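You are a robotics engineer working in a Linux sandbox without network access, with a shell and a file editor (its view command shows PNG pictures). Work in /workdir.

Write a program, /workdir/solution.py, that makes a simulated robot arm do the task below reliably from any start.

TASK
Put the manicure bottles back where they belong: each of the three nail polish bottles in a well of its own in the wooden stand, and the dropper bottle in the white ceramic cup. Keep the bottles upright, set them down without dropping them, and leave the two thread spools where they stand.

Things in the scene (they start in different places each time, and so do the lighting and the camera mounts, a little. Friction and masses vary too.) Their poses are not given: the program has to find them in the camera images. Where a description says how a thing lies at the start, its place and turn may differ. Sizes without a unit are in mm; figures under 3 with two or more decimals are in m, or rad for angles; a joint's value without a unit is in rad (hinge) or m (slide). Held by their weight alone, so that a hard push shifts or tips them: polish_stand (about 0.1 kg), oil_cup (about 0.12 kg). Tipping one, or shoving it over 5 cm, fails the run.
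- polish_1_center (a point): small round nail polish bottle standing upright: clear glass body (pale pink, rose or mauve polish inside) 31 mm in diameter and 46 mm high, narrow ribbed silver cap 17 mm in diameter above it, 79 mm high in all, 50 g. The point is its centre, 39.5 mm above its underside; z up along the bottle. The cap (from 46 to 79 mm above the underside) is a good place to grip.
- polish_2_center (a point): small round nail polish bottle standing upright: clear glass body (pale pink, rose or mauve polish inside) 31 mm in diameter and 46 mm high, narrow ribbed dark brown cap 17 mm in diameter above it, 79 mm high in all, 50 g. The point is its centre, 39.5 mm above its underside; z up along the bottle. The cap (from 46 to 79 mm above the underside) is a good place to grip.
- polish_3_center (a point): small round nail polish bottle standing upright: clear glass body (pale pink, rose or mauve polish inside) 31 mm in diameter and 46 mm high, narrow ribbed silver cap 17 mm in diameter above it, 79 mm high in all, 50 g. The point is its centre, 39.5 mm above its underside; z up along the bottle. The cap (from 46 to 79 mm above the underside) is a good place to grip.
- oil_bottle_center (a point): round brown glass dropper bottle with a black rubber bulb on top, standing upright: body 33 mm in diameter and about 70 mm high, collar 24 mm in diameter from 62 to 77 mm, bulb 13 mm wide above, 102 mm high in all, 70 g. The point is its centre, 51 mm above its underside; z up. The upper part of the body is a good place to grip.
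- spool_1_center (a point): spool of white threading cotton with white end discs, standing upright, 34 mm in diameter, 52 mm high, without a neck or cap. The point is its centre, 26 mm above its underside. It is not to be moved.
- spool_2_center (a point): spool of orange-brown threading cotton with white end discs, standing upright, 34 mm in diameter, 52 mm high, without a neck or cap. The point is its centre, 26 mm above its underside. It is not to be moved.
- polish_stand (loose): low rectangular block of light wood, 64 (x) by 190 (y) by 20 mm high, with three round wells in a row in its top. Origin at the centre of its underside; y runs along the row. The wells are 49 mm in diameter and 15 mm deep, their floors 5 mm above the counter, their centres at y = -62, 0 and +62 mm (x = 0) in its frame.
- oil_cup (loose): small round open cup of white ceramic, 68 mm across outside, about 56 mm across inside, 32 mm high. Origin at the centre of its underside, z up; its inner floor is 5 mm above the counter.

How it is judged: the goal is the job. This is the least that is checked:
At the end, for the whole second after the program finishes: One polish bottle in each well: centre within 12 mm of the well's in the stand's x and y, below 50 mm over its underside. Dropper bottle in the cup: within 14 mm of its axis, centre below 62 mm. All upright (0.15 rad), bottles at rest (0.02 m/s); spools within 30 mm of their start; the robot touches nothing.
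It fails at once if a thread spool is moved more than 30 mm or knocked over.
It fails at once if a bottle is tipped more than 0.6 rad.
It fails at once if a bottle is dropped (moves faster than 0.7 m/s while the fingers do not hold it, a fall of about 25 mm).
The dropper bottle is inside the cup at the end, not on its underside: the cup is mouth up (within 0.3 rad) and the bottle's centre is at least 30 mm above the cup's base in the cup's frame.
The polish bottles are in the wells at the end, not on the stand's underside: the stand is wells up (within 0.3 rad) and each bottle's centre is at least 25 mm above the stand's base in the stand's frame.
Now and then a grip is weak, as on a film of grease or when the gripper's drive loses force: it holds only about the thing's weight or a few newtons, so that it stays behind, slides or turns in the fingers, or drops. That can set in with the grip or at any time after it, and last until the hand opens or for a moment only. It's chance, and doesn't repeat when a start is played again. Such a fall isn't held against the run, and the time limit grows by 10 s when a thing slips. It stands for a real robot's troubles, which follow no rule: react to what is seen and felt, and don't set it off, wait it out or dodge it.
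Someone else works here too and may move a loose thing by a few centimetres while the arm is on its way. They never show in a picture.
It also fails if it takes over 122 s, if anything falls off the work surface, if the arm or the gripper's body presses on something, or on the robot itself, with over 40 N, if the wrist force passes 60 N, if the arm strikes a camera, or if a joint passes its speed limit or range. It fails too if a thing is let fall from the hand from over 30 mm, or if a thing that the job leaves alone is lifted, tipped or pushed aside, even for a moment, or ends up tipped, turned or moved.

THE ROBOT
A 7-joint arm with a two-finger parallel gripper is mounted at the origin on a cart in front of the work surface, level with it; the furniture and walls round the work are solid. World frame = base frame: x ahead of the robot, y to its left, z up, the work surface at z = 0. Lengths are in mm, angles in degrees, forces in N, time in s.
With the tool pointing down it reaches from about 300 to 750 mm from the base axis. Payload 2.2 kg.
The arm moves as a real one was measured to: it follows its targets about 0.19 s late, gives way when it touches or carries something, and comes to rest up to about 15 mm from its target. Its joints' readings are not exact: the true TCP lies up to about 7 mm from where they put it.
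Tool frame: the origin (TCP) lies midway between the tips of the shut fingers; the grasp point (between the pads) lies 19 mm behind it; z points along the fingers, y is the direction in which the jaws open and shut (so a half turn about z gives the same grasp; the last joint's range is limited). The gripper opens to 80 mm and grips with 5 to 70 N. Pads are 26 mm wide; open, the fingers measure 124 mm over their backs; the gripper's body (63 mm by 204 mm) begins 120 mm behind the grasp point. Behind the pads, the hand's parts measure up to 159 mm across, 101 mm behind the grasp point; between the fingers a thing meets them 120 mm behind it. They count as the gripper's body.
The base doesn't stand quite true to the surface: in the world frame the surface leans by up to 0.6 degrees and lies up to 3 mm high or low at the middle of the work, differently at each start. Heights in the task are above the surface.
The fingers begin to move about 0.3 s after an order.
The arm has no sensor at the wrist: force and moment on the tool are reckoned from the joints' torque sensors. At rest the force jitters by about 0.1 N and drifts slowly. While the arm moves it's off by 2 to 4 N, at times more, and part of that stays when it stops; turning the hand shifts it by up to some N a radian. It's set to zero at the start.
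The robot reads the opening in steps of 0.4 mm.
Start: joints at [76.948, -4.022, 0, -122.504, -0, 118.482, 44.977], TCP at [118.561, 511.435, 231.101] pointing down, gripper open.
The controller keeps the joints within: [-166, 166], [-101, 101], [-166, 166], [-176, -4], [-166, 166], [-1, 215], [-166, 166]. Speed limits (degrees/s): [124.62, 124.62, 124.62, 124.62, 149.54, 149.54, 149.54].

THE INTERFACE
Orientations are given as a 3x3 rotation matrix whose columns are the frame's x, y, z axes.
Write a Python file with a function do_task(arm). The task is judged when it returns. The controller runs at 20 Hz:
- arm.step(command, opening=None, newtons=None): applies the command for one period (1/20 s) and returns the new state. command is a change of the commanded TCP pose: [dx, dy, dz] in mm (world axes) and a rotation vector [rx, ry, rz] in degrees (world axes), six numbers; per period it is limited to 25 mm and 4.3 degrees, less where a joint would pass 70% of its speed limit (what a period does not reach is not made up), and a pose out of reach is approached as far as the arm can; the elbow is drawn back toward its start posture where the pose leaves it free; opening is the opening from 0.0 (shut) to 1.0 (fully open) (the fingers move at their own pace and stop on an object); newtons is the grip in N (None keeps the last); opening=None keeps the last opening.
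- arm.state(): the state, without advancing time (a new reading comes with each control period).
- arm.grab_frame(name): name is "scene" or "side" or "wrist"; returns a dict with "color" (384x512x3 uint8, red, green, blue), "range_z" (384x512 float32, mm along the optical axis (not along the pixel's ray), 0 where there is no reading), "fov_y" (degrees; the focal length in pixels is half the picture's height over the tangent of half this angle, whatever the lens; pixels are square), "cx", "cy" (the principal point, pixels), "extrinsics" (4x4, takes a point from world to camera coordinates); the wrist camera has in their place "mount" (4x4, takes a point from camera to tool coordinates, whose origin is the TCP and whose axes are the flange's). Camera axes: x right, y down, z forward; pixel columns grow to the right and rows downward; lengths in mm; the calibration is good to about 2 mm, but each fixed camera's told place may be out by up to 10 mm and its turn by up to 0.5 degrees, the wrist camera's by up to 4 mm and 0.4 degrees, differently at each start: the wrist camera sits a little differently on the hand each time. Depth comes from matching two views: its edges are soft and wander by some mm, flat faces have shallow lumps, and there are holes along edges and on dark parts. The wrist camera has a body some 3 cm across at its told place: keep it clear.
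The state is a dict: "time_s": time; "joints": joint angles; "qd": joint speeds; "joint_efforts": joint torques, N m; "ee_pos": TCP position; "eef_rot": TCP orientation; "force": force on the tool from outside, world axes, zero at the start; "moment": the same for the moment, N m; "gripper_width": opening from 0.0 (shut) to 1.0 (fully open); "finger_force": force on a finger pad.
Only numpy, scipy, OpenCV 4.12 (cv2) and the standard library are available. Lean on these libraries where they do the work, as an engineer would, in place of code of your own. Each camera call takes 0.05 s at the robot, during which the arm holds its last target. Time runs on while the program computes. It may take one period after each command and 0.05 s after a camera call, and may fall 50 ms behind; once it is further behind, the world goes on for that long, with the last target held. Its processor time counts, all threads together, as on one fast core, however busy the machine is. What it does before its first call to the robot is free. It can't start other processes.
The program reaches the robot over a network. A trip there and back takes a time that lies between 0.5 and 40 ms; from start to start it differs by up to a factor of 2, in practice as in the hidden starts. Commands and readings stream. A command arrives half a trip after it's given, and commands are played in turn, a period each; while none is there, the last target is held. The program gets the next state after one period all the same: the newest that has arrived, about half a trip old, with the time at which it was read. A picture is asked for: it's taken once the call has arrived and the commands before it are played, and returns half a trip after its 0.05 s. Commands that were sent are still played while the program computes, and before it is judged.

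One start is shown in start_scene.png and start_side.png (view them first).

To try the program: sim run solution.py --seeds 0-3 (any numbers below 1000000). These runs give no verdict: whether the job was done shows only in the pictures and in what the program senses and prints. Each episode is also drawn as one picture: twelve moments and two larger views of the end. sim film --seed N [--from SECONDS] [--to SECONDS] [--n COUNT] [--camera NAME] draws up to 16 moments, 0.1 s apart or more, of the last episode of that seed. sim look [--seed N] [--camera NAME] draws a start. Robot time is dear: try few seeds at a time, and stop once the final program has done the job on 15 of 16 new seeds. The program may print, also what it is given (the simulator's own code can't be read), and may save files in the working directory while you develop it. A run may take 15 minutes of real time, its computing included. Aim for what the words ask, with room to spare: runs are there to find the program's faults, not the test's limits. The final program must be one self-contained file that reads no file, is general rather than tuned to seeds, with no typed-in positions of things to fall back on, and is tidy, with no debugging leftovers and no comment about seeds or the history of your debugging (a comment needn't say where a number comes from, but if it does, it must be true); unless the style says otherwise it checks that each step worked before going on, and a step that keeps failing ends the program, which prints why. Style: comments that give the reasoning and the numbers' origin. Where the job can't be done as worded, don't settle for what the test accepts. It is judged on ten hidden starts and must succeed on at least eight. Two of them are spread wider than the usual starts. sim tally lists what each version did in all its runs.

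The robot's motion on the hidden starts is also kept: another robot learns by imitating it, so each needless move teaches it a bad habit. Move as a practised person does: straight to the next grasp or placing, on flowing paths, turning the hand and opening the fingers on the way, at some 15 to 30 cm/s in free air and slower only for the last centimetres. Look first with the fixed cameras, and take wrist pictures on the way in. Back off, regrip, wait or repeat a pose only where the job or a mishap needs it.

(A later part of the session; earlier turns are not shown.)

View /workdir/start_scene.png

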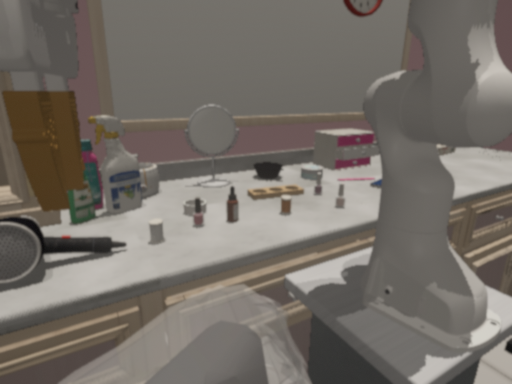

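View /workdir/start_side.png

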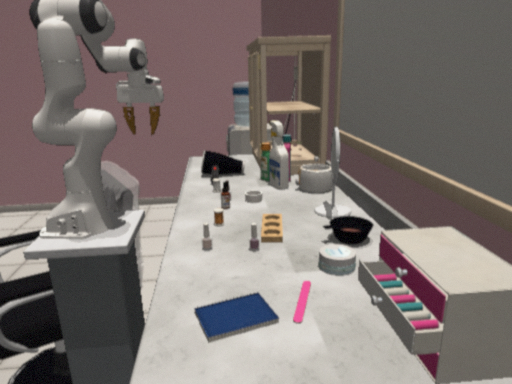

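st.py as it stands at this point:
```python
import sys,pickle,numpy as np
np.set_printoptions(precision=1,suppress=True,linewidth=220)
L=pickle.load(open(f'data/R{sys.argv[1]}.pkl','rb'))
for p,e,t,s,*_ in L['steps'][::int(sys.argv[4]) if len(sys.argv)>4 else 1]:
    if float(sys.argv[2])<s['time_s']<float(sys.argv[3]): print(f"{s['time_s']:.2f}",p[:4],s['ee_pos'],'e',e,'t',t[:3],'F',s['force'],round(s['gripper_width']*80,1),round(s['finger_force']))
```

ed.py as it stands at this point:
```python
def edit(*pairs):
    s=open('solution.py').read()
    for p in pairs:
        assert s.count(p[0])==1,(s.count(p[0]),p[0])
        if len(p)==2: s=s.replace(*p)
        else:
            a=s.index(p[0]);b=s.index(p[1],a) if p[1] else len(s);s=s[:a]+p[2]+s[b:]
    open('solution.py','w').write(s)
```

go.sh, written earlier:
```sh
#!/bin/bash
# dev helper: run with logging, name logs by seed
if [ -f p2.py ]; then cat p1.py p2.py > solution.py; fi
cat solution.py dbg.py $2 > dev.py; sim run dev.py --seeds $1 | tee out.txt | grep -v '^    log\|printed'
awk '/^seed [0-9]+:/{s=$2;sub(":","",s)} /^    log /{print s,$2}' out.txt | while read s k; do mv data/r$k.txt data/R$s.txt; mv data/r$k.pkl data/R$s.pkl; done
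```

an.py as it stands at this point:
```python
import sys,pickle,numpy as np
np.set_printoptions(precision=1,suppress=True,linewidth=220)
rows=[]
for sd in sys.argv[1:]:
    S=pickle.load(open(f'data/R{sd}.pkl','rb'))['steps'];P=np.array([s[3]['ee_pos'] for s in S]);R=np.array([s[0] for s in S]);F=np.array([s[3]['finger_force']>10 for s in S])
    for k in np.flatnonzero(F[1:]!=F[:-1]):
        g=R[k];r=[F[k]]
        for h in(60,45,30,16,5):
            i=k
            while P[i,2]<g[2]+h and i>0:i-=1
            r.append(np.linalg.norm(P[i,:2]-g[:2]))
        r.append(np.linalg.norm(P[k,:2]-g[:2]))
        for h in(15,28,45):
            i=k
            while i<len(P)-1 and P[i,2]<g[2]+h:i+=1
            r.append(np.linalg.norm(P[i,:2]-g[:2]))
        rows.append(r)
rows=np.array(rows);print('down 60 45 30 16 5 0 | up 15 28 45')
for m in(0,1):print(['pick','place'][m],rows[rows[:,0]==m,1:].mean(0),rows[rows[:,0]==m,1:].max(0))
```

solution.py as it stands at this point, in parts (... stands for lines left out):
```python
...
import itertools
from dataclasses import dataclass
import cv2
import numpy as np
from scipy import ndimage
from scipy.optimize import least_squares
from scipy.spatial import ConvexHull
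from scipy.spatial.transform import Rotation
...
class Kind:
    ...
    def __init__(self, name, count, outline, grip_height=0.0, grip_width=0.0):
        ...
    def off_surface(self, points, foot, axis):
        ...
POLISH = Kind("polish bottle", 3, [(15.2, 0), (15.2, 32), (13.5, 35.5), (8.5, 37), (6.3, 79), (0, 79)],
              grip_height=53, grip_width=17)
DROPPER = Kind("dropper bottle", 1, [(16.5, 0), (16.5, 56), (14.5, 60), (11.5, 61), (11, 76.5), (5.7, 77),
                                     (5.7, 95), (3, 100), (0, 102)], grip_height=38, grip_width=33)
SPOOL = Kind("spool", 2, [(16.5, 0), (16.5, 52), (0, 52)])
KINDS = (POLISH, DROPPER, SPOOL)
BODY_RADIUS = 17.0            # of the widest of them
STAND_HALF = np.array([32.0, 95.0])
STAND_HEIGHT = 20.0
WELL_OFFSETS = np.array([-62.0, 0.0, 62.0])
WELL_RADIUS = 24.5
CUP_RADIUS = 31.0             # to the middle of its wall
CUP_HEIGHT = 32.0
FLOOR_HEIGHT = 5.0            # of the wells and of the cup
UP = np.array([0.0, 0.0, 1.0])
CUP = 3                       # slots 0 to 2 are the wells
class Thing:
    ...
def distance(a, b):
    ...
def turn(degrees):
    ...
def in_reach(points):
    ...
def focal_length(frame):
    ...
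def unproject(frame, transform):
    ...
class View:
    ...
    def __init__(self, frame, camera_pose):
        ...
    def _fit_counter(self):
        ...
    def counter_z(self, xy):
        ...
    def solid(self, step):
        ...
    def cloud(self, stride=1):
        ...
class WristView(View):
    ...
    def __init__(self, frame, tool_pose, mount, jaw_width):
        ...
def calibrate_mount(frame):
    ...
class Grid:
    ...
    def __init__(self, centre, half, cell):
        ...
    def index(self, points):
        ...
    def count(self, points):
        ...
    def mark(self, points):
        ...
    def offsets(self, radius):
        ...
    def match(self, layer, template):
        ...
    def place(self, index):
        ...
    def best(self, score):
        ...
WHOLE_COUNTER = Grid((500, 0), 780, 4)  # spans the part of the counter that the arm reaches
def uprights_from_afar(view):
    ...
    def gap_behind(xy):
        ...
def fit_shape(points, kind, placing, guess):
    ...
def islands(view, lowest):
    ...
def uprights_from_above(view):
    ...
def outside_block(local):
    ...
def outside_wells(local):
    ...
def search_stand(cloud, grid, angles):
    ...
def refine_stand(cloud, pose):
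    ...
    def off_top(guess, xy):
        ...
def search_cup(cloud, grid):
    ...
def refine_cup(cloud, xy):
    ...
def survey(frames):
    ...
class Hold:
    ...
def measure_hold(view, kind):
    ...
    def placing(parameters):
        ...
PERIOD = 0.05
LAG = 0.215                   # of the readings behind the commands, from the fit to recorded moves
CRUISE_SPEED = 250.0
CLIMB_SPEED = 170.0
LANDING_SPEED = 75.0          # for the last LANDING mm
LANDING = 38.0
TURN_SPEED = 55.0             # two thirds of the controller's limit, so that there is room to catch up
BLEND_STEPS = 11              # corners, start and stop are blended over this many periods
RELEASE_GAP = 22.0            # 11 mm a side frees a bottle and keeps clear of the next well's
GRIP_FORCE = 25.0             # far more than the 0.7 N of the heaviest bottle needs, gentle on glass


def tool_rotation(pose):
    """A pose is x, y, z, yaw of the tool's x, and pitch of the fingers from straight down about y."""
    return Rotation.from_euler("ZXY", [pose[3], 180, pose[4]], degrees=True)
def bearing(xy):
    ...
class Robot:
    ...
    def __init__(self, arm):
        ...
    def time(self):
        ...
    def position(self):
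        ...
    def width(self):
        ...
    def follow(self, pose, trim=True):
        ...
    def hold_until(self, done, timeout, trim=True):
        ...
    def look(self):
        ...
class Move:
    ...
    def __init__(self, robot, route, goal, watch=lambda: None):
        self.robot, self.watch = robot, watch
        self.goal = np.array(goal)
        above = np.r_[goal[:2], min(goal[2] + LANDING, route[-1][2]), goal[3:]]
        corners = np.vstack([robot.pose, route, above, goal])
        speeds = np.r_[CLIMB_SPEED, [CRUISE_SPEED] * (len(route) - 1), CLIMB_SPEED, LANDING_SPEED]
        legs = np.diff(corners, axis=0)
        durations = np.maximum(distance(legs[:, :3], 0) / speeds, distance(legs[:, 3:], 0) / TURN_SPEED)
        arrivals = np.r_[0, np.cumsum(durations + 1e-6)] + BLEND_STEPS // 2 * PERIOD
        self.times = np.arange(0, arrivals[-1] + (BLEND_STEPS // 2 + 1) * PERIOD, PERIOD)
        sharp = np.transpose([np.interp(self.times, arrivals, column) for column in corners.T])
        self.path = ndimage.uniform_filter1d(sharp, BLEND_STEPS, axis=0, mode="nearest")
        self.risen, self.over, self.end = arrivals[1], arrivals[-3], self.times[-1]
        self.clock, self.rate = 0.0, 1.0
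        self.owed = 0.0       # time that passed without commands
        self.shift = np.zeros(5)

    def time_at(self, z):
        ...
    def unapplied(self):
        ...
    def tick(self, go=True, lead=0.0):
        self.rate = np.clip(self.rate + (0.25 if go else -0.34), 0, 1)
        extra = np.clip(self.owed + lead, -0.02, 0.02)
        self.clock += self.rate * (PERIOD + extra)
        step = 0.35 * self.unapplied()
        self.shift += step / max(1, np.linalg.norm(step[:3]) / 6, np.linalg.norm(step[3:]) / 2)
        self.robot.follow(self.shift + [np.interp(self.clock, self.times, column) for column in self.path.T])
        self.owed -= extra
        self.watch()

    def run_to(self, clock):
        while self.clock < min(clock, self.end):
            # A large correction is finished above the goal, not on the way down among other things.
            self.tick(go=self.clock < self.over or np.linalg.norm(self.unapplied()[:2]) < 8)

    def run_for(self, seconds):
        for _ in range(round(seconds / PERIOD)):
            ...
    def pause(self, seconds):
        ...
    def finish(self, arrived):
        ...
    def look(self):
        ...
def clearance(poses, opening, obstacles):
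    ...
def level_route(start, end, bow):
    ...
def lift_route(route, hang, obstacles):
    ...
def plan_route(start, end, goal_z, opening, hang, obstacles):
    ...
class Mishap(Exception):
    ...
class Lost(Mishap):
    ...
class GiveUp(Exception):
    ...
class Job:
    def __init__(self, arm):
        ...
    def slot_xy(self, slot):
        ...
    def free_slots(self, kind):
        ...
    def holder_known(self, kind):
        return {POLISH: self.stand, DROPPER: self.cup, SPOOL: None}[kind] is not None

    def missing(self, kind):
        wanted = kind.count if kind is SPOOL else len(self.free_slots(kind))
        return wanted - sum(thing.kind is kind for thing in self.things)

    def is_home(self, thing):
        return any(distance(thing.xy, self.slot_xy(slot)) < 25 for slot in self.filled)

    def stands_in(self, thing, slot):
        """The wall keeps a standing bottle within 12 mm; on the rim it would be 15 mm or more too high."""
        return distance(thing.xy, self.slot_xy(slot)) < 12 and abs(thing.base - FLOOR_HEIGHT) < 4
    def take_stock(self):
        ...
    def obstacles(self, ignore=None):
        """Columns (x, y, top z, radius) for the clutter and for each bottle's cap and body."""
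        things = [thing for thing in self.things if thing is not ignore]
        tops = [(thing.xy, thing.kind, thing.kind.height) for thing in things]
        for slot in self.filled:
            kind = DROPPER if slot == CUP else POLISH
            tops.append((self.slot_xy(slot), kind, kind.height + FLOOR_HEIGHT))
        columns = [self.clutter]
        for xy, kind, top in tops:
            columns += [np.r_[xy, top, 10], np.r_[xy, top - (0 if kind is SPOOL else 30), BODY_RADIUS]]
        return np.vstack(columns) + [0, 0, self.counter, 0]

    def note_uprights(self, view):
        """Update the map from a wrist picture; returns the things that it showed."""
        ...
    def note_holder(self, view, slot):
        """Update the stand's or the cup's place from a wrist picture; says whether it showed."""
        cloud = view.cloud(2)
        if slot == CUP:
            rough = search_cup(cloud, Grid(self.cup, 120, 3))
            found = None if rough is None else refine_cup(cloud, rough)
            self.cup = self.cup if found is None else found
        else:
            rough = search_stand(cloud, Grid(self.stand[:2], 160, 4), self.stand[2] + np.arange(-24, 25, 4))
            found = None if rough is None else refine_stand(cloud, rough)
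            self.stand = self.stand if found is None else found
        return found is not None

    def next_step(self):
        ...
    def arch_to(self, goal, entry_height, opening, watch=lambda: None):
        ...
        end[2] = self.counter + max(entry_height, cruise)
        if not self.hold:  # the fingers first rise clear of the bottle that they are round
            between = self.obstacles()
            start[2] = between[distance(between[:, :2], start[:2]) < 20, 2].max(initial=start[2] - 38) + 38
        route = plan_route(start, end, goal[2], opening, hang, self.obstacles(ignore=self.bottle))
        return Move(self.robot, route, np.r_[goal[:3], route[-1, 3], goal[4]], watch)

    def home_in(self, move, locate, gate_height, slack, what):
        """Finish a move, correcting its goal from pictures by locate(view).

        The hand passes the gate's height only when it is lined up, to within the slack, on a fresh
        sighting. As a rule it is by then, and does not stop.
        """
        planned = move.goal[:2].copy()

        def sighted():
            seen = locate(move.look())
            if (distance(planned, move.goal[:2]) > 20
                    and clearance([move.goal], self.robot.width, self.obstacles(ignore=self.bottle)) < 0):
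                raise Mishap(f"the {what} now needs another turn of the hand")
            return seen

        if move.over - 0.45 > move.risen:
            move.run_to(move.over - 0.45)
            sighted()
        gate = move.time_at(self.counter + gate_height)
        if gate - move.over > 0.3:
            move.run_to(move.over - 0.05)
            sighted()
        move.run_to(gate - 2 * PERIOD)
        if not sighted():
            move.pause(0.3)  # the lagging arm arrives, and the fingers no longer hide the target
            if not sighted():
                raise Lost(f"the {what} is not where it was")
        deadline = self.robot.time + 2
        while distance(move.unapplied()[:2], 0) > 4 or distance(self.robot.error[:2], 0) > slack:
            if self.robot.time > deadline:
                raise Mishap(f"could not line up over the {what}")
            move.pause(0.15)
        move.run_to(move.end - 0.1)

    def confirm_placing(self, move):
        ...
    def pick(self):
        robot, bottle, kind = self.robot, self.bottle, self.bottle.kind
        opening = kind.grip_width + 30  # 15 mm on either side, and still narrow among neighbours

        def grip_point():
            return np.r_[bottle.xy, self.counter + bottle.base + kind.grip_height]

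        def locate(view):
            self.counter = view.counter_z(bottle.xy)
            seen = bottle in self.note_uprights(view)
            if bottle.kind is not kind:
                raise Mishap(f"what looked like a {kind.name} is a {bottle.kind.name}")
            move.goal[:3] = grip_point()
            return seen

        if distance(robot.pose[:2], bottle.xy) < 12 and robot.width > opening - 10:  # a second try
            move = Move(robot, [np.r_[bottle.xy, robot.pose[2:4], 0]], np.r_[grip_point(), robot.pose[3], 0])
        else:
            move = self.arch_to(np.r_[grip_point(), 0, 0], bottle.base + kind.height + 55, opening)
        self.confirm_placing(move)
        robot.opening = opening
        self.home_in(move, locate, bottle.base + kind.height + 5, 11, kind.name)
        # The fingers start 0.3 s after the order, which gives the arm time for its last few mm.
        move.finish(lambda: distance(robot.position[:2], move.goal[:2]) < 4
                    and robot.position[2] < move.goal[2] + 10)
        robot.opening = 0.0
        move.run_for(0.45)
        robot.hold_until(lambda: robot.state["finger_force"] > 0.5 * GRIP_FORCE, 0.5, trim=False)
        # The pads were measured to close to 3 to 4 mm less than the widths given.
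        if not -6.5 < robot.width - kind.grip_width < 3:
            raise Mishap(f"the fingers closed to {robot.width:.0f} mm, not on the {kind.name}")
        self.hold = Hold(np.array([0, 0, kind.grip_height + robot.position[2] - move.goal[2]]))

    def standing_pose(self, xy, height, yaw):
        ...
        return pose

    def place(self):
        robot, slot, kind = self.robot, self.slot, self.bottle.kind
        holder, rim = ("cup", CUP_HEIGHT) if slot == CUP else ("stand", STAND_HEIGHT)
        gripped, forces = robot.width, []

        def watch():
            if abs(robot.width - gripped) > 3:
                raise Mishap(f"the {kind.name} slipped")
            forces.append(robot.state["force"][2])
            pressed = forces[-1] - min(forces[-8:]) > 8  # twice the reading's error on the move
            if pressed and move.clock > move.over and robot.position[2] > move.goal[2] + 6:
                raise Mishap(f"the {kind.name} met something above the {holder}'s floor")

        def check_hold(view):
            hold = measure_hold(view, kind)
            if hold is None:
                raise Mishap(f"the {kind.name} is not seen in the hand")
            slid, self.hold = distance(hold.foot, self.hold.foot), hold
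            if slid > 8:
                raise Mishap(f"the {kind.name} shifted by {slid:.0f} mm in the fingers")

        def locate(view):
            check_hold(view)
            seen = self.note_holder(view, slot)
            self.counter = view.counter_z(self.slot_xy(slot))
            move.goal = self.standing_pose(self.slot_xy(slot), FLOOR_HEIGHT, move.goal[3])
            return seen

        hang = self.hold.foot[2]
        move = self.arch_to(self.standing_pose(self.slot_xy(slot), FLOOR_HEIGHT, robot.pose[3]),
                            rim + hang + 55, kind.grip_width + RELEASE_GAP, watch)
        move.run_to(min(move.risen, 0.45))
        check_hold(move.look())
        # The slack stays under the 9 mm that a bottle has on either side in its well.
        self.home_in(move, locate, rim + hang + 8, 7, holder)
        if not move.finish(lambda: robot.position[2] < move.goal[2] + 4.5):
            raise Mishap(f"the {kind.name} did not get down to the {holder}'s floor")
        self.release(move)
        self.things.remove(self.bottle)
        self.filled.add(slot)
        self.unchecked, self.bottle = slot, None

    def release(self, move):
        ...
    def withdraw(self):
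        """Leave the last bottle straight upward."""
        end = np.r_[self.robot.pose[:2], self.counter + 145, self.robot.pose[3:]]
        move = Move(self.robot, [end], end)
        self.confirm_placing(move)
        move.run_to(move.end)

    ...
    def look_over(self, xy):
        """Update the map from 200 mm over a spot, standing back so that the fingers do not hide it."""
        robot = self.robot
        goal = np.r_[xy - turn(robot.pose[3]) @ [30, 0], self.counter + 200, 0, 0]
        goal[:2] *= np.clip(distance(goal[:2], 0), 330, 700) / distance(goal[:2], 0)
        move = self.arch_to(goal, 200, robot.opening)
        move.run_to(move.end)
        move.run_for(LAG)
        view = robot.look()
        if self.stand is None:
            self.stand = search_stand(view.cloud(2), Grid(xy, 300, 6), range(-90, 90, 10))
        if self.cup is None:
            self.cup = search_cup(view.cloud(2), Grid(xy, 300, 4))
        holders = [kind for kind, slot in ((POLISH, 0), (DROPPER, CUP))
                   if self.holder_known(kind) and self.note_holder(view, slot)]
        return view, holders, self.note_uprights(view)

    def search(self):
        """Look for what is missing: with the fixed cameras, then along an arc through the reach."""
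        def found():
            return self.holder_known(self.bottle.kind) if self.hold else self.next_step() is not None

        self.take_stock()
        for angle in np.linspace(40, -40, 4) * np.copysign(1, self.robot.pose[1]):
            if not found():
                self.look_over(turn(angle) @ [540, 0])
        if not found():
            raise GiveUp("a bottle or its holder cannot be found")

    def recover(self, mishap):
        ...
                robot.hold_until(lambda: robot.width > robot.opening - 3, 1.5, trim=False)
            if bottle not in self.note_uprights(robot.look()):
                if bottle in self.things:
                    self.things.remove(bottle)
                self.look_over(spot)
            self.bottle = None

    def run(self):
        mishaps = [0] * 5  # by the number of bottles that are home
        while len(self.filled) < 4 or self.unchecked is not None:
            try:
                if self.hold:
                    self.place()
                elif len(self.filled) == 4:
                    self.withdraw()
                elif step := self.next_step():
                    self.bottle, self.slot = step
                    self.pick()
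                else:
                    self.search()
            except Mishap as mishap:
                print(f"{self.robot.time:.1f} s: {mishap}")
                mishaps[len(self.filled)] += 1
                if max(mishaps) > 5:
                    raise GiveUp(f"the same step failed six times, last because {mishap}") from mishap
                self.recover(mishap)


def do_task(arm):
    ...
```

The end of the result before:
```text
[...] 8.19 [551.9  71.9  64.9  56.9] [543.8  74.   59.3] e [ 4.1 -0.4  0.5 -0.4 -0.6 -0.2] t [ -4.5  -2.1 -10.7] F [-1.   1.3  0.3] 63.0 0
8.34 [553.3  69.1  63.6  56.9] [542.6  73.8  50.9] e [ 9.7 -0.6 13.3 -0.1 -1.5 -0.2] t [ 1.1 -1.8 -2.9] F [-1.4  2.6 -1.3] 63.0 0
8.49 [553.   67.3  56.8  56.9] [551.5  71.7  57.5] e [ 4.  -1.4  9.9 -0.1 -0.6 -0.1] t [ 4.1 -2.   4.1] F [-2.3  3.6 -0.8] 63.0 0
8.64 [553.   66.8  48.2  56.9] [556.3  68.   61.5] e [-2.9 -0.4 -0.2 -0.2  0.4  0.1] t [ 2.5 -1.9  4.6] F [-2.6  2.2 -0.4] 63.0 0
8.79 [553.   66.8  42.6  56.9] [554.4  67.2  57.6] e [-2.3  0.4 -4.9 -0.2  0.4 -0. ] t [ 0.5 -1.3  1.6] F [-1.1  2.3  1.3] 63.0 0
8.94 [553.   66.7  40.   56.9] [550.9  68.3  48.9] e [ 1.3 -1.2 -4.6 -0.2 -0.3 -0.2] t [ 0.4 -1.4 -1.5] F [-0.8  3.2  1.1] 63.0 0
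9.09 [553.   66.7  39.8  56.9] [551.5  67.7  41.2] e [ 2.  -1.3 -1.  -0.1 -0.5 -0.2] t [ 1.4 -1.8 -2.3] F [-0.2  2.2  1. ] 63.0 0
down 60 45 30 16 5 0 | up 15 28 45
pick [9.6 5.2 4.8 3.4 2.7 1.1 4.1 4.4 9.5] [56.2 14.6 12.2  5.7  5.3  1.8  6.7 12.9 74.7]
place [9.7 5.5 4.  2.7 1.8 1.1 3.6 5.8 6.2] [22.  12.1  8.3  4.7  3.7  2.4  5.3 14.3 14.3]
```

```bash
cd /workdir; sed -i "s/^        rows.append(r)/        rows.append(r)\n        if r[8]>9 or r[3]>8: print(sd,S[k][3]['time_s'],g,np.array(r))/" an.py; python3 an.py 1 2 3 4 5 6
```

```text
1 20.275 [688.8 -71.2  58.   46.9  -0.1] [ 1.   4.3  0.9  4.7  3.8  0.4  1.2  3.3 11.  11. ]
2 4.325 [493.4 290.   83.6  76.9   0. ] [ 0.  56.2 14.6  7.1  4.1  2.6  1.6  4.5 12.9 74.7]
2 7.0333 [568.1 116.2  61.7  56.9   0.5] [ 1.  18.4 12.1  8.3  2.8  1.4  1.4  3.4 10.7 10.7]
2 10.0667 [471.8 129.7  53.6  56.9   0. ] [ 0.   7.7 10.7 12.2  3.8  2.4  0.7  3.9  3.9  6.1]
2 12.825 [551.7  54.   57.8  56.9  -0.8] [ 1.   6.4  2.1  1.7  4.3  0.9  1.3  2.9 11.8 11.8]
2 18.65 [536.8  -6.5  58.8  36.9  -0.4] [ 1.   5.5  3.9  3.4  3.7  0.7  0.8  3.3 14.3 14.3]
3 21.6833 [630.7  61.5  58.3  26.9  -0.9] [ 1.   4.8  4.4  2.6  1.6  1.4  0.5  4.6 11.5 11.5]
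4 11.2083 [546.   45.5  53.   26.9   0. ] [0.  1.4 4.8 8.3 5.7 5.1 0.6 5.  5.  7. ]
5 25.5167 [544.2 204.3  58.3  56.9  -0.6] [ 1.   7.7  7.7  5.5  2.1  1.7  0.5  4.4 14.  14. ]
6 20.3583 [ 646.6 -214.4   62.7   46.9   -0.2] [1.  6.2 4.7 2.6 1.  1.5 0.5 3.1 9.7 9.7]
down 60 45 30 16 5 0 | up 15 28 45
pick [9.6 5.2 4.8 3.4 2.7 1.1 4.1 4.4 9.5] [56.2 14.6 12.2  5.7  5.3  1.8  6.7 12.9 74.7]
place [9.7 5.5 4.  2.7 1.8 1.1 3.6 5.8 6.2] [22.  12.1  8.3  4.7  3.7  2.4  5.3 14.3 14.3]
```

```bash
cd /workdir; python3 st.py 2 3.7 4.7 | cut -c1-200; grep -m4 Hold data/R2.txt; python3 st.py 2 18.6 19.9 | cut -c1-200; cat > wk.py <<'E'
import sys,pickle,numpy as np
for sd in sys.argv[1:]:
    S=[s[3] for s in pickle.load(open(f'data/R{sd}.pkl','rb'))['steps']]
    w=[(round(b['time_s'],2),round(b['finger_force'],1)) for a,b in zip(S,S[1:]) if b['finger_force']<15 and abs(a['gripper_width']-b['gripper_width'])<.006 and (b['gripper_width']*80<17 or 28<b['gripper_width']*80<33.5)]
    if w:print(sd,w[:8],len(w))
E
python3 wk.py 0 1 2 3 4 5 6
```

```text
3.73 [493.4 290.1  55.8  76.9] [493.7 289.9  56.3] e [-0.5  0.6 -0.7  0.1 -0.2  0.1] t [-0.4  1.7 -0.6] F [ 1.3 -1.4  1.9] 33.8 0
3.77 [493.4 290.1  55.8  76.9] [493.5 290.3  56.1] e [-0.5  0.6 -0.7  0.1 -0.2  0.1] t [-0.4  1.7 -0.6] F [ 1.1 -1.3  2. ] 28.8 0
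3.83 [493.4 290.1  55.8  76.9] [493.2 290.8  56. ] e [-0.5  0.6 -0.7  0.1 -0.2  0.1] t [-0.4  1.7 -0.6] F [ 0.9 -1.1  2.1] 24.1 0
3.88 [493.4 290.1  55.8  76.9] [492.9 291.2  55.9] e [-0.5  0.6 -0.7  0.1 -0.2  0.1] t [-0.4  1.7 -0.6] F [ 1.  -1.3  2.1] 19.1 0
3.92 [493.4 290.1  55.8  76.9] [492.7 291.6  55.8] e [-0.5  0.6 -0.7  0.1 -0.2  0.1] t [-0.4  1.7 -0.6] F [ 1.2 -1.6  4. ] 14.4 26
3.98 [493.4 290.1  56.5  76.9] [493.  291.8  55.8] e [ 0.6 -1.5 -0.  -0.2 -0.3 -0. ] t [-0.3  1.3 -0.6] F [ 0.2 -1.9  5.2] 14.4 25
4.03 [493.4 290.1  58.1  76.9] [493.  291.7  55.8] e [ 0.4 -1.7 -0.  -0.3 -0.3 -0. ] t [-0.2  0.9 -0.5] F [ 0.3 -2.1  5.4] 14.4 25
4.08 [493.4 290.1  60.4  76.9] [493.  291.7  55.8] e [ 0.4 -1.7  0.1 -0.3 -0.3  0. ] t [-0.1  0.5 -0.5] F [ 0.6 -1.8  5. ] 14.4 25
4.12 [493.4 290.1  63.5  76.9] [493.1 291.6  55.8] e [ 0.3 -1.6  0.3 -0.4 -0.3  0.1] t [-0.   0.1 -0.4] F [ 0.5 -1.7  4.3] 14.4 25
4.17 [493.4 290.1  67.4  76.9] [493.1 291.5  55.8] e [ 0.3 -1.5  0.9 -0.4 -0.4  0.1] t [ 0.  -0.1 -0.2] F [ 0.9 -1.6  2.3] 15.5 6
4.22 [493.4 290.1  72.   76.9] [493.2 291.4  55.8] e [ 0.2 -1.4  1.9 -0.4 -0.4  0.1] t [ 0.1 -0.4  0.2] F [ 0.9 -1.2  1.9] 15.8 4
4.28 [493.4 290.1  77.4  76.9] [493.4 291.4  56.2] e [ 0.2 -1.3  3.3 -0.4 -0.4  0. ] t [ 0.1 -0.6  0.8] F [ 1.1 -1.3  1.1] 15.8 4
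4.33 [493.4 290.   83.6  76.9] [494.  291.4  57.4] e [-0.  -1.3  5.  -0.4 -0.3 -0.1] t [ 0.1 -0.8  1.7] F [ 1.4 -1.2 -0.4] 15.8 4
4.38 [493.7 289.1  90.5  76.8] [494.9 291.8  59.6] e [-0.6 -1.4  6.7 -0.3 -0.2 -0.2] t [-0.  -1.   2.8] F [ 1.6 -0.9 -0.7] 13.3 25
4.42 [494.4 287.2  97.8  76.6] [495.5 292.   63.1] e [-1.5 -1.7  8.1 -0.4  0.1 -0.3] t [-0.3 -1.2  4.1] F [ 1.2 -0.3 -1.4] 13.0 25
4.47 [496.  282.7 107.6  76.1] [495.4 292.1  68. ] e [-2.1 -2.1  9.  -0.4  0.2 -0.4] t [-0.7 -1.5  5.5] F [ 1.4  0.3 -2.2] 13.0 25
4.60 [498.3 276.2 116.1  75.3] [494.9 290.2  86.7] e [-0.8 -3.2  8.2 -0.3  0.1 -0.4] t [-0.8 -2.   6.6] F [ 0.4 -0.1 -2. ] 13.0 25
4.65 [501.4 267.7 123.   74.3] [495.5 288.7  95.5] e [-0.4 -3.   5.3 -0.3 -0.  -0.3] t [-0.8 -2.4  7. ] F [ 0.3 -1.1 -1.1] 13.0 25
5.03 tcp [512.6 245.1 129.9] holder 2 False [554.9 118.6] Hold(foot=([-1.4,  0. , 55.9]), lean=np.float64(-0.3215941054834311))
5.41 tcp [539.9 167.7 132.9] holder 2 True [568.1 115.1] Hold(foot=([-1.4,  0. , 55.9]), lean=np.float64(-0.14892694700134357))
5.88 tcp [557.1 119.2 107.3] holder 2 True [567.5 115.3] Hold(foot=([-1.6,  0. , 55.9]), lean=np.float64(-0.5008207282766535))
11.03 tcp [480.7 126.8 118.4] holder 1 True [553.2  54.6] Hold(foot=([ 1.8,  0. , 52.2]), lean=np.float64(0.935132383201418))
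18.65 [536.8  -6.5  58.8  36.9] [536.4  -5.8  59.4] e [ 0.5 -0.7 -0.2 -0.2 -0.2 -0.1] t [ 1.  -0.2 -0.1] F [-1.5 -0.6  2.3] 14.0 14
18.70 [536.8  -6.5  58.8  36.9] [536.4  -5.8  59.4] e [ 0.5 -0.7 -0.2 -0.2 -0.2 -0.1] t [ 1.  -0.2 -0.1] F [-1.4 -0.8  2. ] 17.3 0
18.75 [536.8  -6.5  58.8  36.9] [536.4  -5.8  59.4] e [ 0.5 -0.7 -0.2 -0.2 -0.2 -0.1] t [ 1.  -0.2 -0.1] F [-1.3 -0.8  1.8] 21.6 0
18.80 [536.8  -6.5  58.8  36.9] [536.4  -5.8  59.4] e [ 0.5 -0.7 -0.2 -0.2 -0.2 -0.1] t [ 1.  -0.2 -0.1] F [-1.3 -0.6  1.9] 26.3 0
18.85 [536.8  -6.5  59.6  36.9] [536.4  -5.8  59.4] e [ 0.4 -0.6 -0.6 -0.2 -0.2 -0.1] t [ 1.  -0.3 -0.2] F [-1.3 -0.7  1.9] 31.3 0
18.90 [536.8  -6.5  61.1  36.9] [536.4  -5.8  59.4] e [ 0.4 -0.6 -0.6 -0.2 -0.2 -0.1] t [ 1.  -0.4 -0.3] F [-1.3 -0.5  1.9] 36.0 0
18.95 [536.8  -6.5  63.5  36.9] [536.4  -5.8  59.4] e [ 0.4 -0.7 -0.5 -0.2 -0.2 -0.1] t [ 1.  -0.5 -0.4] F [-1.3 -0.5  1.8] 37.8 0
19.00 [536.8  -6.5  66.5  36.9] [536.4  -5.8  59.4] e [ 0.4 -0.6 -0.2 -0.2 -0.2 -0.1] t [ 1.  -0.6 -0.4] F [-1.4 -0.6  1.8] 38.5 0
19.05 [536.8  -6.5  70.4  36.9] [536.4  -5.8  59.4] e [ 0.4 -0.6  0.3 -0.2 -0.2 -0.1] t [ 1.  -0.7 -0.3] F [-1.3 -0.5  1.8] 38.9 0
19.10 [536.8  -6.5  75.   36.9] [536.4  -5.8  59.4] e [ 0.4 -0.7  1.3 -0.2 -0.2 -0.1] t [ 1.  -0.7 -0. ] F [-1.4 -0.5  1.8] 38.9 0
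19.15 [536.8  -6.5  80.5  36.9] [536.5  -5.8  59.7] e [ 0.4 -0.7  2.8 -0.2 -0.2 -0.1] t [ 1.  -0.8  0.5] F [-1.3 -0.4  1.2] 38.9 0
19.20 [536.8  -7.   86.3  36.9] [537.   -5.8  60.7] e [ 0.3 -0.6  4.6 -0.2 -0.1 -0.1] t [ 0.9 -0.9  1.4] F [-1.6 -0.4 -0. ] 38.9 0
19.25 [536.6  -8.6  92.3  36.8] [538.2  -5.8  62.8] e [-0.2 -0.6  6.5 -0.2 -0.  -0.1] t [ 0.8 -0.9  2.5] F [-1.5 -0.8 -0.7] 38.9 0
19.30 [536.4 -11.4  98.5  36.6] [539.3  -5.9  66.3] e [-1.4 -0.7  8.  -0.2  0.2 -0.1] t [ 0.5 -1.   3.8] F [-1.  -0.6 -1.7] 38.9 0
19.35 [536.2 -15.3 104.7  36.4] [539.9  -5.9  71.3] e [-2.5 -0.9  8.7 -0.2  0.4 -0.1] t [-0.1 -1.   5.1] F [-0.6 -1.6 -2.3] 38.9 0
19.40 [535.8 -20.4 110.3  36.1] [540.1  -6.2  77.7] e [-3.2 -1.4  8.5 -0.2  0.4 -0.2] t [-0.7 -1.2  6.3] F [-0.9 -1.8 -2.4] 38.9 0
19.45 [535.2 -29.4 117.   35.5] [539.9  -7.   85.1] e [-3.4 -2.3  7.5 -0.2  0.3 -0.2] t [-1.2 -1.6  7.2] F [-0.2  0.1 -2.7] 38.9 0
19.63 [534.4 -40.5 122.4  34.8] [539.1 -20.6 113. ] e [-3.4 -4.3  1.9 -0.1  0.2 -0.2] t [-1.8 -2.2  7. ] F [-1.5 -1.   0.2] 38.9 0
19.68 [533.4 -53.9 126.6  34. ] [538.7 -25.1 118. ] e [-3.4 -1.1 -3.6  0.   0.4  0.4] t [-2.3 -2.3  5.7] F [-1.1 -2.1 -0.5] 38.9 0
19.73 [532.3 -69.5 129.5  33. ] [538.3 -29.1 121.3] e [-3.3 -0.5 -4.8  0.1  0.6  0.6] t [-2.7 -2.2  4.3] F [-0.6 -0.7 -0.5] 38.9 0
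19.78 [531.4 -82.5 131.1  32.2] [537.5 -33.9 123.3] e [-3.2 -1.8 -4.7  0.1  0.6  0.7] t [-3.1 -2.3  3. ] F [-0.1  0.5  0.5] 38.9 0
19.83 [530.6 -94.9 132.5  31.5] [536.1 -40.6 124.1] e [-2.9 -3.8 -3.5  0.1  0.6  0.7] t [-3.4 -2.8  2.1] F [-0.5  1.5 -0.3] 38.9 0
19.88 [ 529.7 -107.3  133.8   30.7] [534.4 -50.2 124.4] e [-2.1 -5.  -1.7  0.2  0.5  0.5] t [-3.5 -3.5  1.6] F [-0.8  1.8 -0.5] 38.9 0
0 [(7.3, 14.1), (14.82, 12.3)] 2
2 [(4.22, 3.9), (4.28, 3.7), (4.33, 3.7)] 3
```

```bash
cd /workdir; python3 - <<'E'
from ed import edit
edit(
("BLEND_STEPS = 11","BLEND_STEPS = 13"),
("-25, 25)\n","""-25, 25)
            # A trim that lasts is not friction: the controller has cut a step short.
            self.sent_position -= 0.2 * PERIOD * self.trim[:3]
"""),
("        durations = np.maximum(distance(legs[:, :3], 0) / speeds, distance(legs[:, 3:], 0) / TURN_SPEED)\n",
"""        # Far out the elbow turns by up to 0.4 degrees per mm of reach; 170 mm/s keeps it under the
        # controller's 87 degrees/s.
        stretch = np.abs(np.diff(np.maximum(distance(corners[:, :2], 0), 600)))
        durations = np.max([distance(legs[:, :3], 0) / speeds, distance(legs[:, 3:], 0) / TURN_SPEED,
                            stretch / 170], axis=0)
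"""),
("        cloud = view.cloud(2)\n","        return found is not None",'''        cloud = view.cloud(2)
        if slot == CUP:
            rough = search_cup(cloud, Grid(self.cup, 120, 3))
            found = None if rough is None else refine_cup(cloud, rough)
            self.cup = self.cup if found is None else found
        else:
            found = refine_stand(cloud, self.stand)
            if found is None or distance(found, self.stand) > 3:  # the slow search only if it has moved
                rough = search_stand(cloud, Grid(self.stand[:2], 160, 4), self.stand[2] + np.arange(-28, 29, 4))
                found = None if rough is None else refine_stand(cloud, rough)
            self.stand = self.stand if found is None else found
'''),
("gate_height, slack, what","gate_height, what"),
("""lined up, to within the slack, on a fresh
        sighting. As a rule it is by then, and does not stop.""","""lined up on a fresh sighting. As a rule it
        is by then, and does not stop."""),
("        while distance(move.unapplied()[:2], 0) > 4 or distance(self.robot.error[:2], 0) > slack:",
 "        # The arm swings out of the last corner by up to 12 mm, which dies down on the slow landing.\n        while distance(move.unapplied()[:2], 0) > 6 or distance(self.robot.error[:2], 0) > 12:"),
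("kind.height + 5, 11, kind.name","kind.height + 5, kind.name"),
("        # The slack stays under the 9 mm that a bottle has on either side in its well.\n",""),
("rim + hang + 8, 7, holder","rim + hang + 8, holder"),
("        if distance(robot.pose[:2], bottle.xy) < 12 and","        self.confirm_placing(move)",'''        def watch():
            if move.obstructed():
                raise Mishap(f"the fingers met something on the way down to the {kind.name}")

        below = np.r_[grip_point(), robot.pose[3], 0]
        if (distance(robot.position[:2], bottle.xy) < 8 and robot.width > opening - 4
                and clearance([below], opening, self.obstacles(ignore=bottle)) > 5):
            # A second try, with the open fingers still over the bottle.
            move = Move(robot, [np.r_[bottle.xy, max(robot.pose[2], below[2]), below[3:]]], below, watch)
        else:
            move = self.arch_to(below, bottle.base + kind.height + 55, opening, watch)
'''),
("        gripped, forces = robot.width, []\n","        def check_hold",'''        gripped = robot.width

        def watch():
            if robot.width < gripped - 3:
                raise Mishap(f"the {kind.name} slipped")
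            # Under 2 N barely carries a bottle, and over its own spot it can still be set down.
            if robot.state["finger_force"] < 2 and distance(robot.position[:2], self.bottle.xy) < 15:
                raise Mishap(f"the grip on the {kind.name} went slack")
            if move.obstructed():
                raise Mishap(f"the {kind.name} met something above the {holder}'s floor")

'''),
("        self.shift = np.zeros(5)\n","        self.shift = np.zeros(5)\n        self.forces = []\n"),
("        self.owed -= extra\n        self.watch()\n",'''        self.owed -= extra
        self.forces.append(self.robot.state["force"][2])
        self.watch()

    def obstructed(self):
        """Whether something pushes back short of the goal. The force reading drifts, so only a rise
        within 0.4 s counts, and 8 N is twice its error on the move."""
        return (self.clock > self.over and self.robot.position[2] > self.goal[2] + 6
                and self.forces[-1] - min(self.forces[-8:]) > 8)
'''),
("then along an arc through the reach","then along two arcs through the reach"),
("        for angle in np.linspace(40, -40, 4)","    def run(self)",'''        angles = np.linspace(39, -39, 4) * np.copysign(1, self.robot.pose[1])
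        for radius, angle in [*itertools.product([540], angles), *itertools.product([370], -angles)]:
            if not found():
                self.look_over(turn(angle) @ [radius, 0])
        if not found():
            raise GiveUp("a bottle has fallen over, or it or its holder is out of sight")

    def put_back(self):
        """Stand a poorly gripped bottle on its own spot again.

        It aims 2 mm high: fingers that have slid onto the dropper's collar would otherwise bear
        down on it and drag it over as they open.
        """
        robot = self.robot
        goal = self.standing_pose(self.bottle.xy, self.bottle.base + 3, robot.pose[3])
        if robot.position[2] < goal[2] + 3:  # it never left the counter, so it must not be dragged
            goal = np.r_[robot.position[:2], goal[2], robot.pose[3:]]
        robot.follow(np.r_[robot.position, robot.pose[3:]])  # takes back the commands' lead
        move = Move(robot, [np.r_[goal[:2], max(goal[2], robot.pose[2]), goal[3:]]], goal)
        move.run_to(move.end)
        move.finish(lambda: robot.position[2] < goal[2] + 2)
        self.release(move)

    def recover(self, mishap):
        """Find out how things stand after a mishap, and leave the map fit for the next step."""
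        robot, bottle = self.robot, self.bottle
        spot, gripping = robot.position[:2].copy(), robot.opening == 0
        if self.hold:
            self.hold = measure_hold(robot.look(), bottle.kind)
        if self.hold and self.hold.foot[2] > bottle.kind.height - 3:  # its top is out of the fingers
            self.hold = None
        if self.hold and distance(spot, bottle.xy) < 25:
            self.put_back()
        if self.hold:  # the next try at placing allows for the way it now sits in the hand
            if isinstance(mishap, Lost) and bottle.kind not in self.look_over(self.slot_xy(self.slot)):
                self.stand, self.cup = (self.stand, None) if self.slot == CUP else (None, self.cup)
                self.search()
            return
        if gripping:
            robot.opening = bottle.kind.grip_width + APPROACH_GAP
            robot.hold_until(lambda: robot.width > robot.opening - 2, 1.5)
        if bottle not in self.note_uprights(robot.look()):
            if bottle in self.things:
                self.things.remove(bottle)
            self.look_over(spot)
        self.bottle = None

'''),
("        return view, holders, self.note_uprights(view)","        self.note_uprights(view)\n        return holders"),
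('''standing back so that the fingers do not hide it."""''','''standing back so that the fingers do not hide it.
        Returns the kinds of bottle whose holders showed."""'''),
("kind.grip_width + 30  # 15 mm on either side, and still narrow among neighbours","kind.grip_width + APPROACH_GAP"),
("RELEASE_GAP = 22.0 ","APPROACH_GAP = 30.0           # 15 mm a side covers the arm's sway and is still narrow among neighbours\nRELEASE_GAP = 22.0 "),
("        return any(distance(thing.xy, self.slot_xy(slot)) < 25 for slot in self.filled)",
 "        return any(distance(thing.xy, placed.xy) < 25 for placed in self.placed())"),
("    def is_home(self, thing):",'''    def placed(self):
        kinds = {slot: DROPPER if slot == CUP else POLISH for slot in self.filled}
        return [Thing(kind, self.slot_xy(slot), FLOOR_HEIGHT)
                for slot, kind in kinds.items() if self.holder_known(kind)]

    def is_home(self, thing):'''),
("        things = [thing for thing in self.things if thing is not ignore]\n","        return np.vstack(columns)",'''        columns = [self.clutter]
        for thing in self.things + self.placed():
            if thing is not ignore:
                top = thing.base + thing.kind.height
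                shoulder = top if thing.kind is SPOOL else top - 30
                columns += [np.r_[thing.xy, top, 10], np.r_[thing.xy, shoulder, BODY_RADIUS]]
'''),
)
E
cat > inj2.py <<'E'

_i0=Job.__init__
def _i1(s,arm):
    _i0(s,arm);r=np.random.default_rng(int(abs(s.stand[1])))
    d=lambda:turn(r.uniform(0,360))@[35,0]
    s.stand=s.stand+np.r_[d(),10];s.cup=s.cup+d()
    for t in s.things:
        if t.kind is not SPOOL:t.xy=t.xy+d()
Job.__init__=_i1
E
sed -i 's/PLAN={.*}/PLAN={1:0.0,3:0.05,5:0.15,7:0.1}/' inj.py; ./go.sh 8 inj.py; ./go.sh 9-11 inj2.py; grep PAUSE data/R{8,9,10,11}.txt;  grep -h OFF data/R{8,9,10,11}.txt|xargs; python3 an.py 9 10 11|tail -3; sim tally | tail -3
```

```text
seed 8: stopped at 57.52 s: the program stopped with an error, or used up its computing time (57.52 s, 0.18 s of it while the program computed)
  peaks (forces smoothed over 0.04 s; joint_speed as a share of its limit): {'wrist_N': 31.58, 'joint_speed': 0.46}; upsets: ['polish_1 was moved 16 mm at 43.1 s']
    Traceback (most recent call last):
      File "/workdir/dev.py", line 1130, in do_task
        def do_task(arm): _d2(_Inj(arm))
                          ~~~^^^^^^^^^^^
      File "/workdir/dev.py", line 1115, in do_task
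        _pk.dump(_LOG,open(f'/workdir/data/r{k}.pkl','wb'))
        ~~~~~~~~^^^^^^^^^^^^^^^^^^^^^^^^^^^^^^^^^^^^^^^^^^^
    OSError: [Errno 27] File too large
    5.5 s: the grip on the dropper bottle went slack
    18.5 s: the grip on the polish bottle went slack
    30.9 s: the polish bottle is not seen in the hand
    45.8 s: the grip on the polish bottle went slack
    All four bottles were seen standing in their places.
seed 8 drawn, picture: /workdir/pics/film_26_8.png
1 run
seed 9: stopped at 57.18 s: the program stopped with an error, or used up its computing time (57.18 s, 0.3 s of it while the program computed)
  peaks (forces smoothed over 0.04 s; joint_speed as a share of its limit): {'wrist_N': 4.77, 'joint_speed': 0.45}; upsets: ['polish_1 was moved 22 mm at 2.3 s']
    Traceback (most recent call last):
      File "/workdir/dev.py", line 1115, in do_task
        _pk.dump(_LOG,open(f'/workdir/data/r{k}.pkl','wb'))
        ~~~~~~~~^^^^^^^^^^^^^^^^^^^^^^^^^^^^^^^^^^^^^^^^^^^
    OSError: [Errno 27] File too large
    4.7 s: the polish bottle is not seen in the hand
    18.2 s: the polish bottle shifted by 12 mm in the fingers
    41.2 s: the polish bottle is not where it was
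    Stopped: a bottle has fallen over, or it or its holder is out of sight.
seed 10: ran (34.22 s, 0.2 s of it while the program computed)
  peaks (forces smoothed over 0.04 s; joint_speed as a share of its limit): {'wrist_N': 4.47, 'joint_speed': 0.43}
    3.6 s: the polish bottle is not where it was
    All four bottles were seen standing in their places.
seed 11: stopped at 52.75 s: the program stopped with an error, or used up its computing time (52.75 s, 0.35 s of it while the program computed)
  peaks (forces smoothed over 0.04 s; joint_speed as a share of its limit): {'wrist_N': 9.21, 'joint_speed': 0.42}
    Traceback (most recent call last):
      File "/workdir/dev.py", line 1115, in do_task
        _pk.dump(_LOG,open(f'/workdir/data/r{k}.pkl','wb'))
        ~~~~~~~~^^^^^^^^^^^^^^^^^^^^^^^^^^^^^^^^^^^^^^^^^^^
    OSError: [Errno 27] File too large
    37.7 s: the bottle just placed is not seen standing in its place
    51.1 s: the polish bottle is not where it was
    All four bottles were seen standing in their places.
seed 9 drawn, picture: /workdir/pics/film_29_9.png
seed 10 drawn, picture: /workdir/pics/film_29_10.png
seed 11 drawn, picture: /workdir/pics/film_29_11.png
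3 run
data/R9.txt:41.1 PAUSE 0.3 [-0.3  2.4]
data/R10.txt:3.5 PAUSE 0.3 [ 1.9 -0.7]
data/R11.txt:51.01 PAUSE 0.3 [ 1.6 -3.6]
OFF 3 3.1 OFF 2 3.0 OFF 1 1.5 OFF 0 2.2 OFF 2 2.0 OFF 1 0.9 OFF 3 2.7 OFF 0 2.3 OFF 3 2.3 OFF 2 1.0 OFF 1 1.4 OFF 2 1.5 OFF 1 1.0 OFF 3 3.0 OFF 0 0.8
version 8, dev.py: 1 runs, on seeds 8; peak wrist force 32 N, highest fall 6 mm, largest shift of a thing to be left alone 0 mm
version 9, dev.py: 3 runs, on seeds 9-11; peak wrist force 9 N, highest fall 28 mm, largest shift of a thing to be left alone 0 mm
The program as it stands hasn't run.
Traceback (most recent call last):
  File "/workdir/an.py", line 5, in <module>
    S=pickle.load(open(f'data/R{sd}.pkl','rb'))['steps'];P=np.array([s[3]['ee_pos'] for s in S]);R=np.array([s[0] for s in S]);F=np.array([s[3]['finger_force']>10 for s in S])
      ~~~~~~~~~~~^^^^^^^^^^^^^^^^^^^^^^^^^^^^^^
_pickle.UnpicklingError: pickle data was truncated
```

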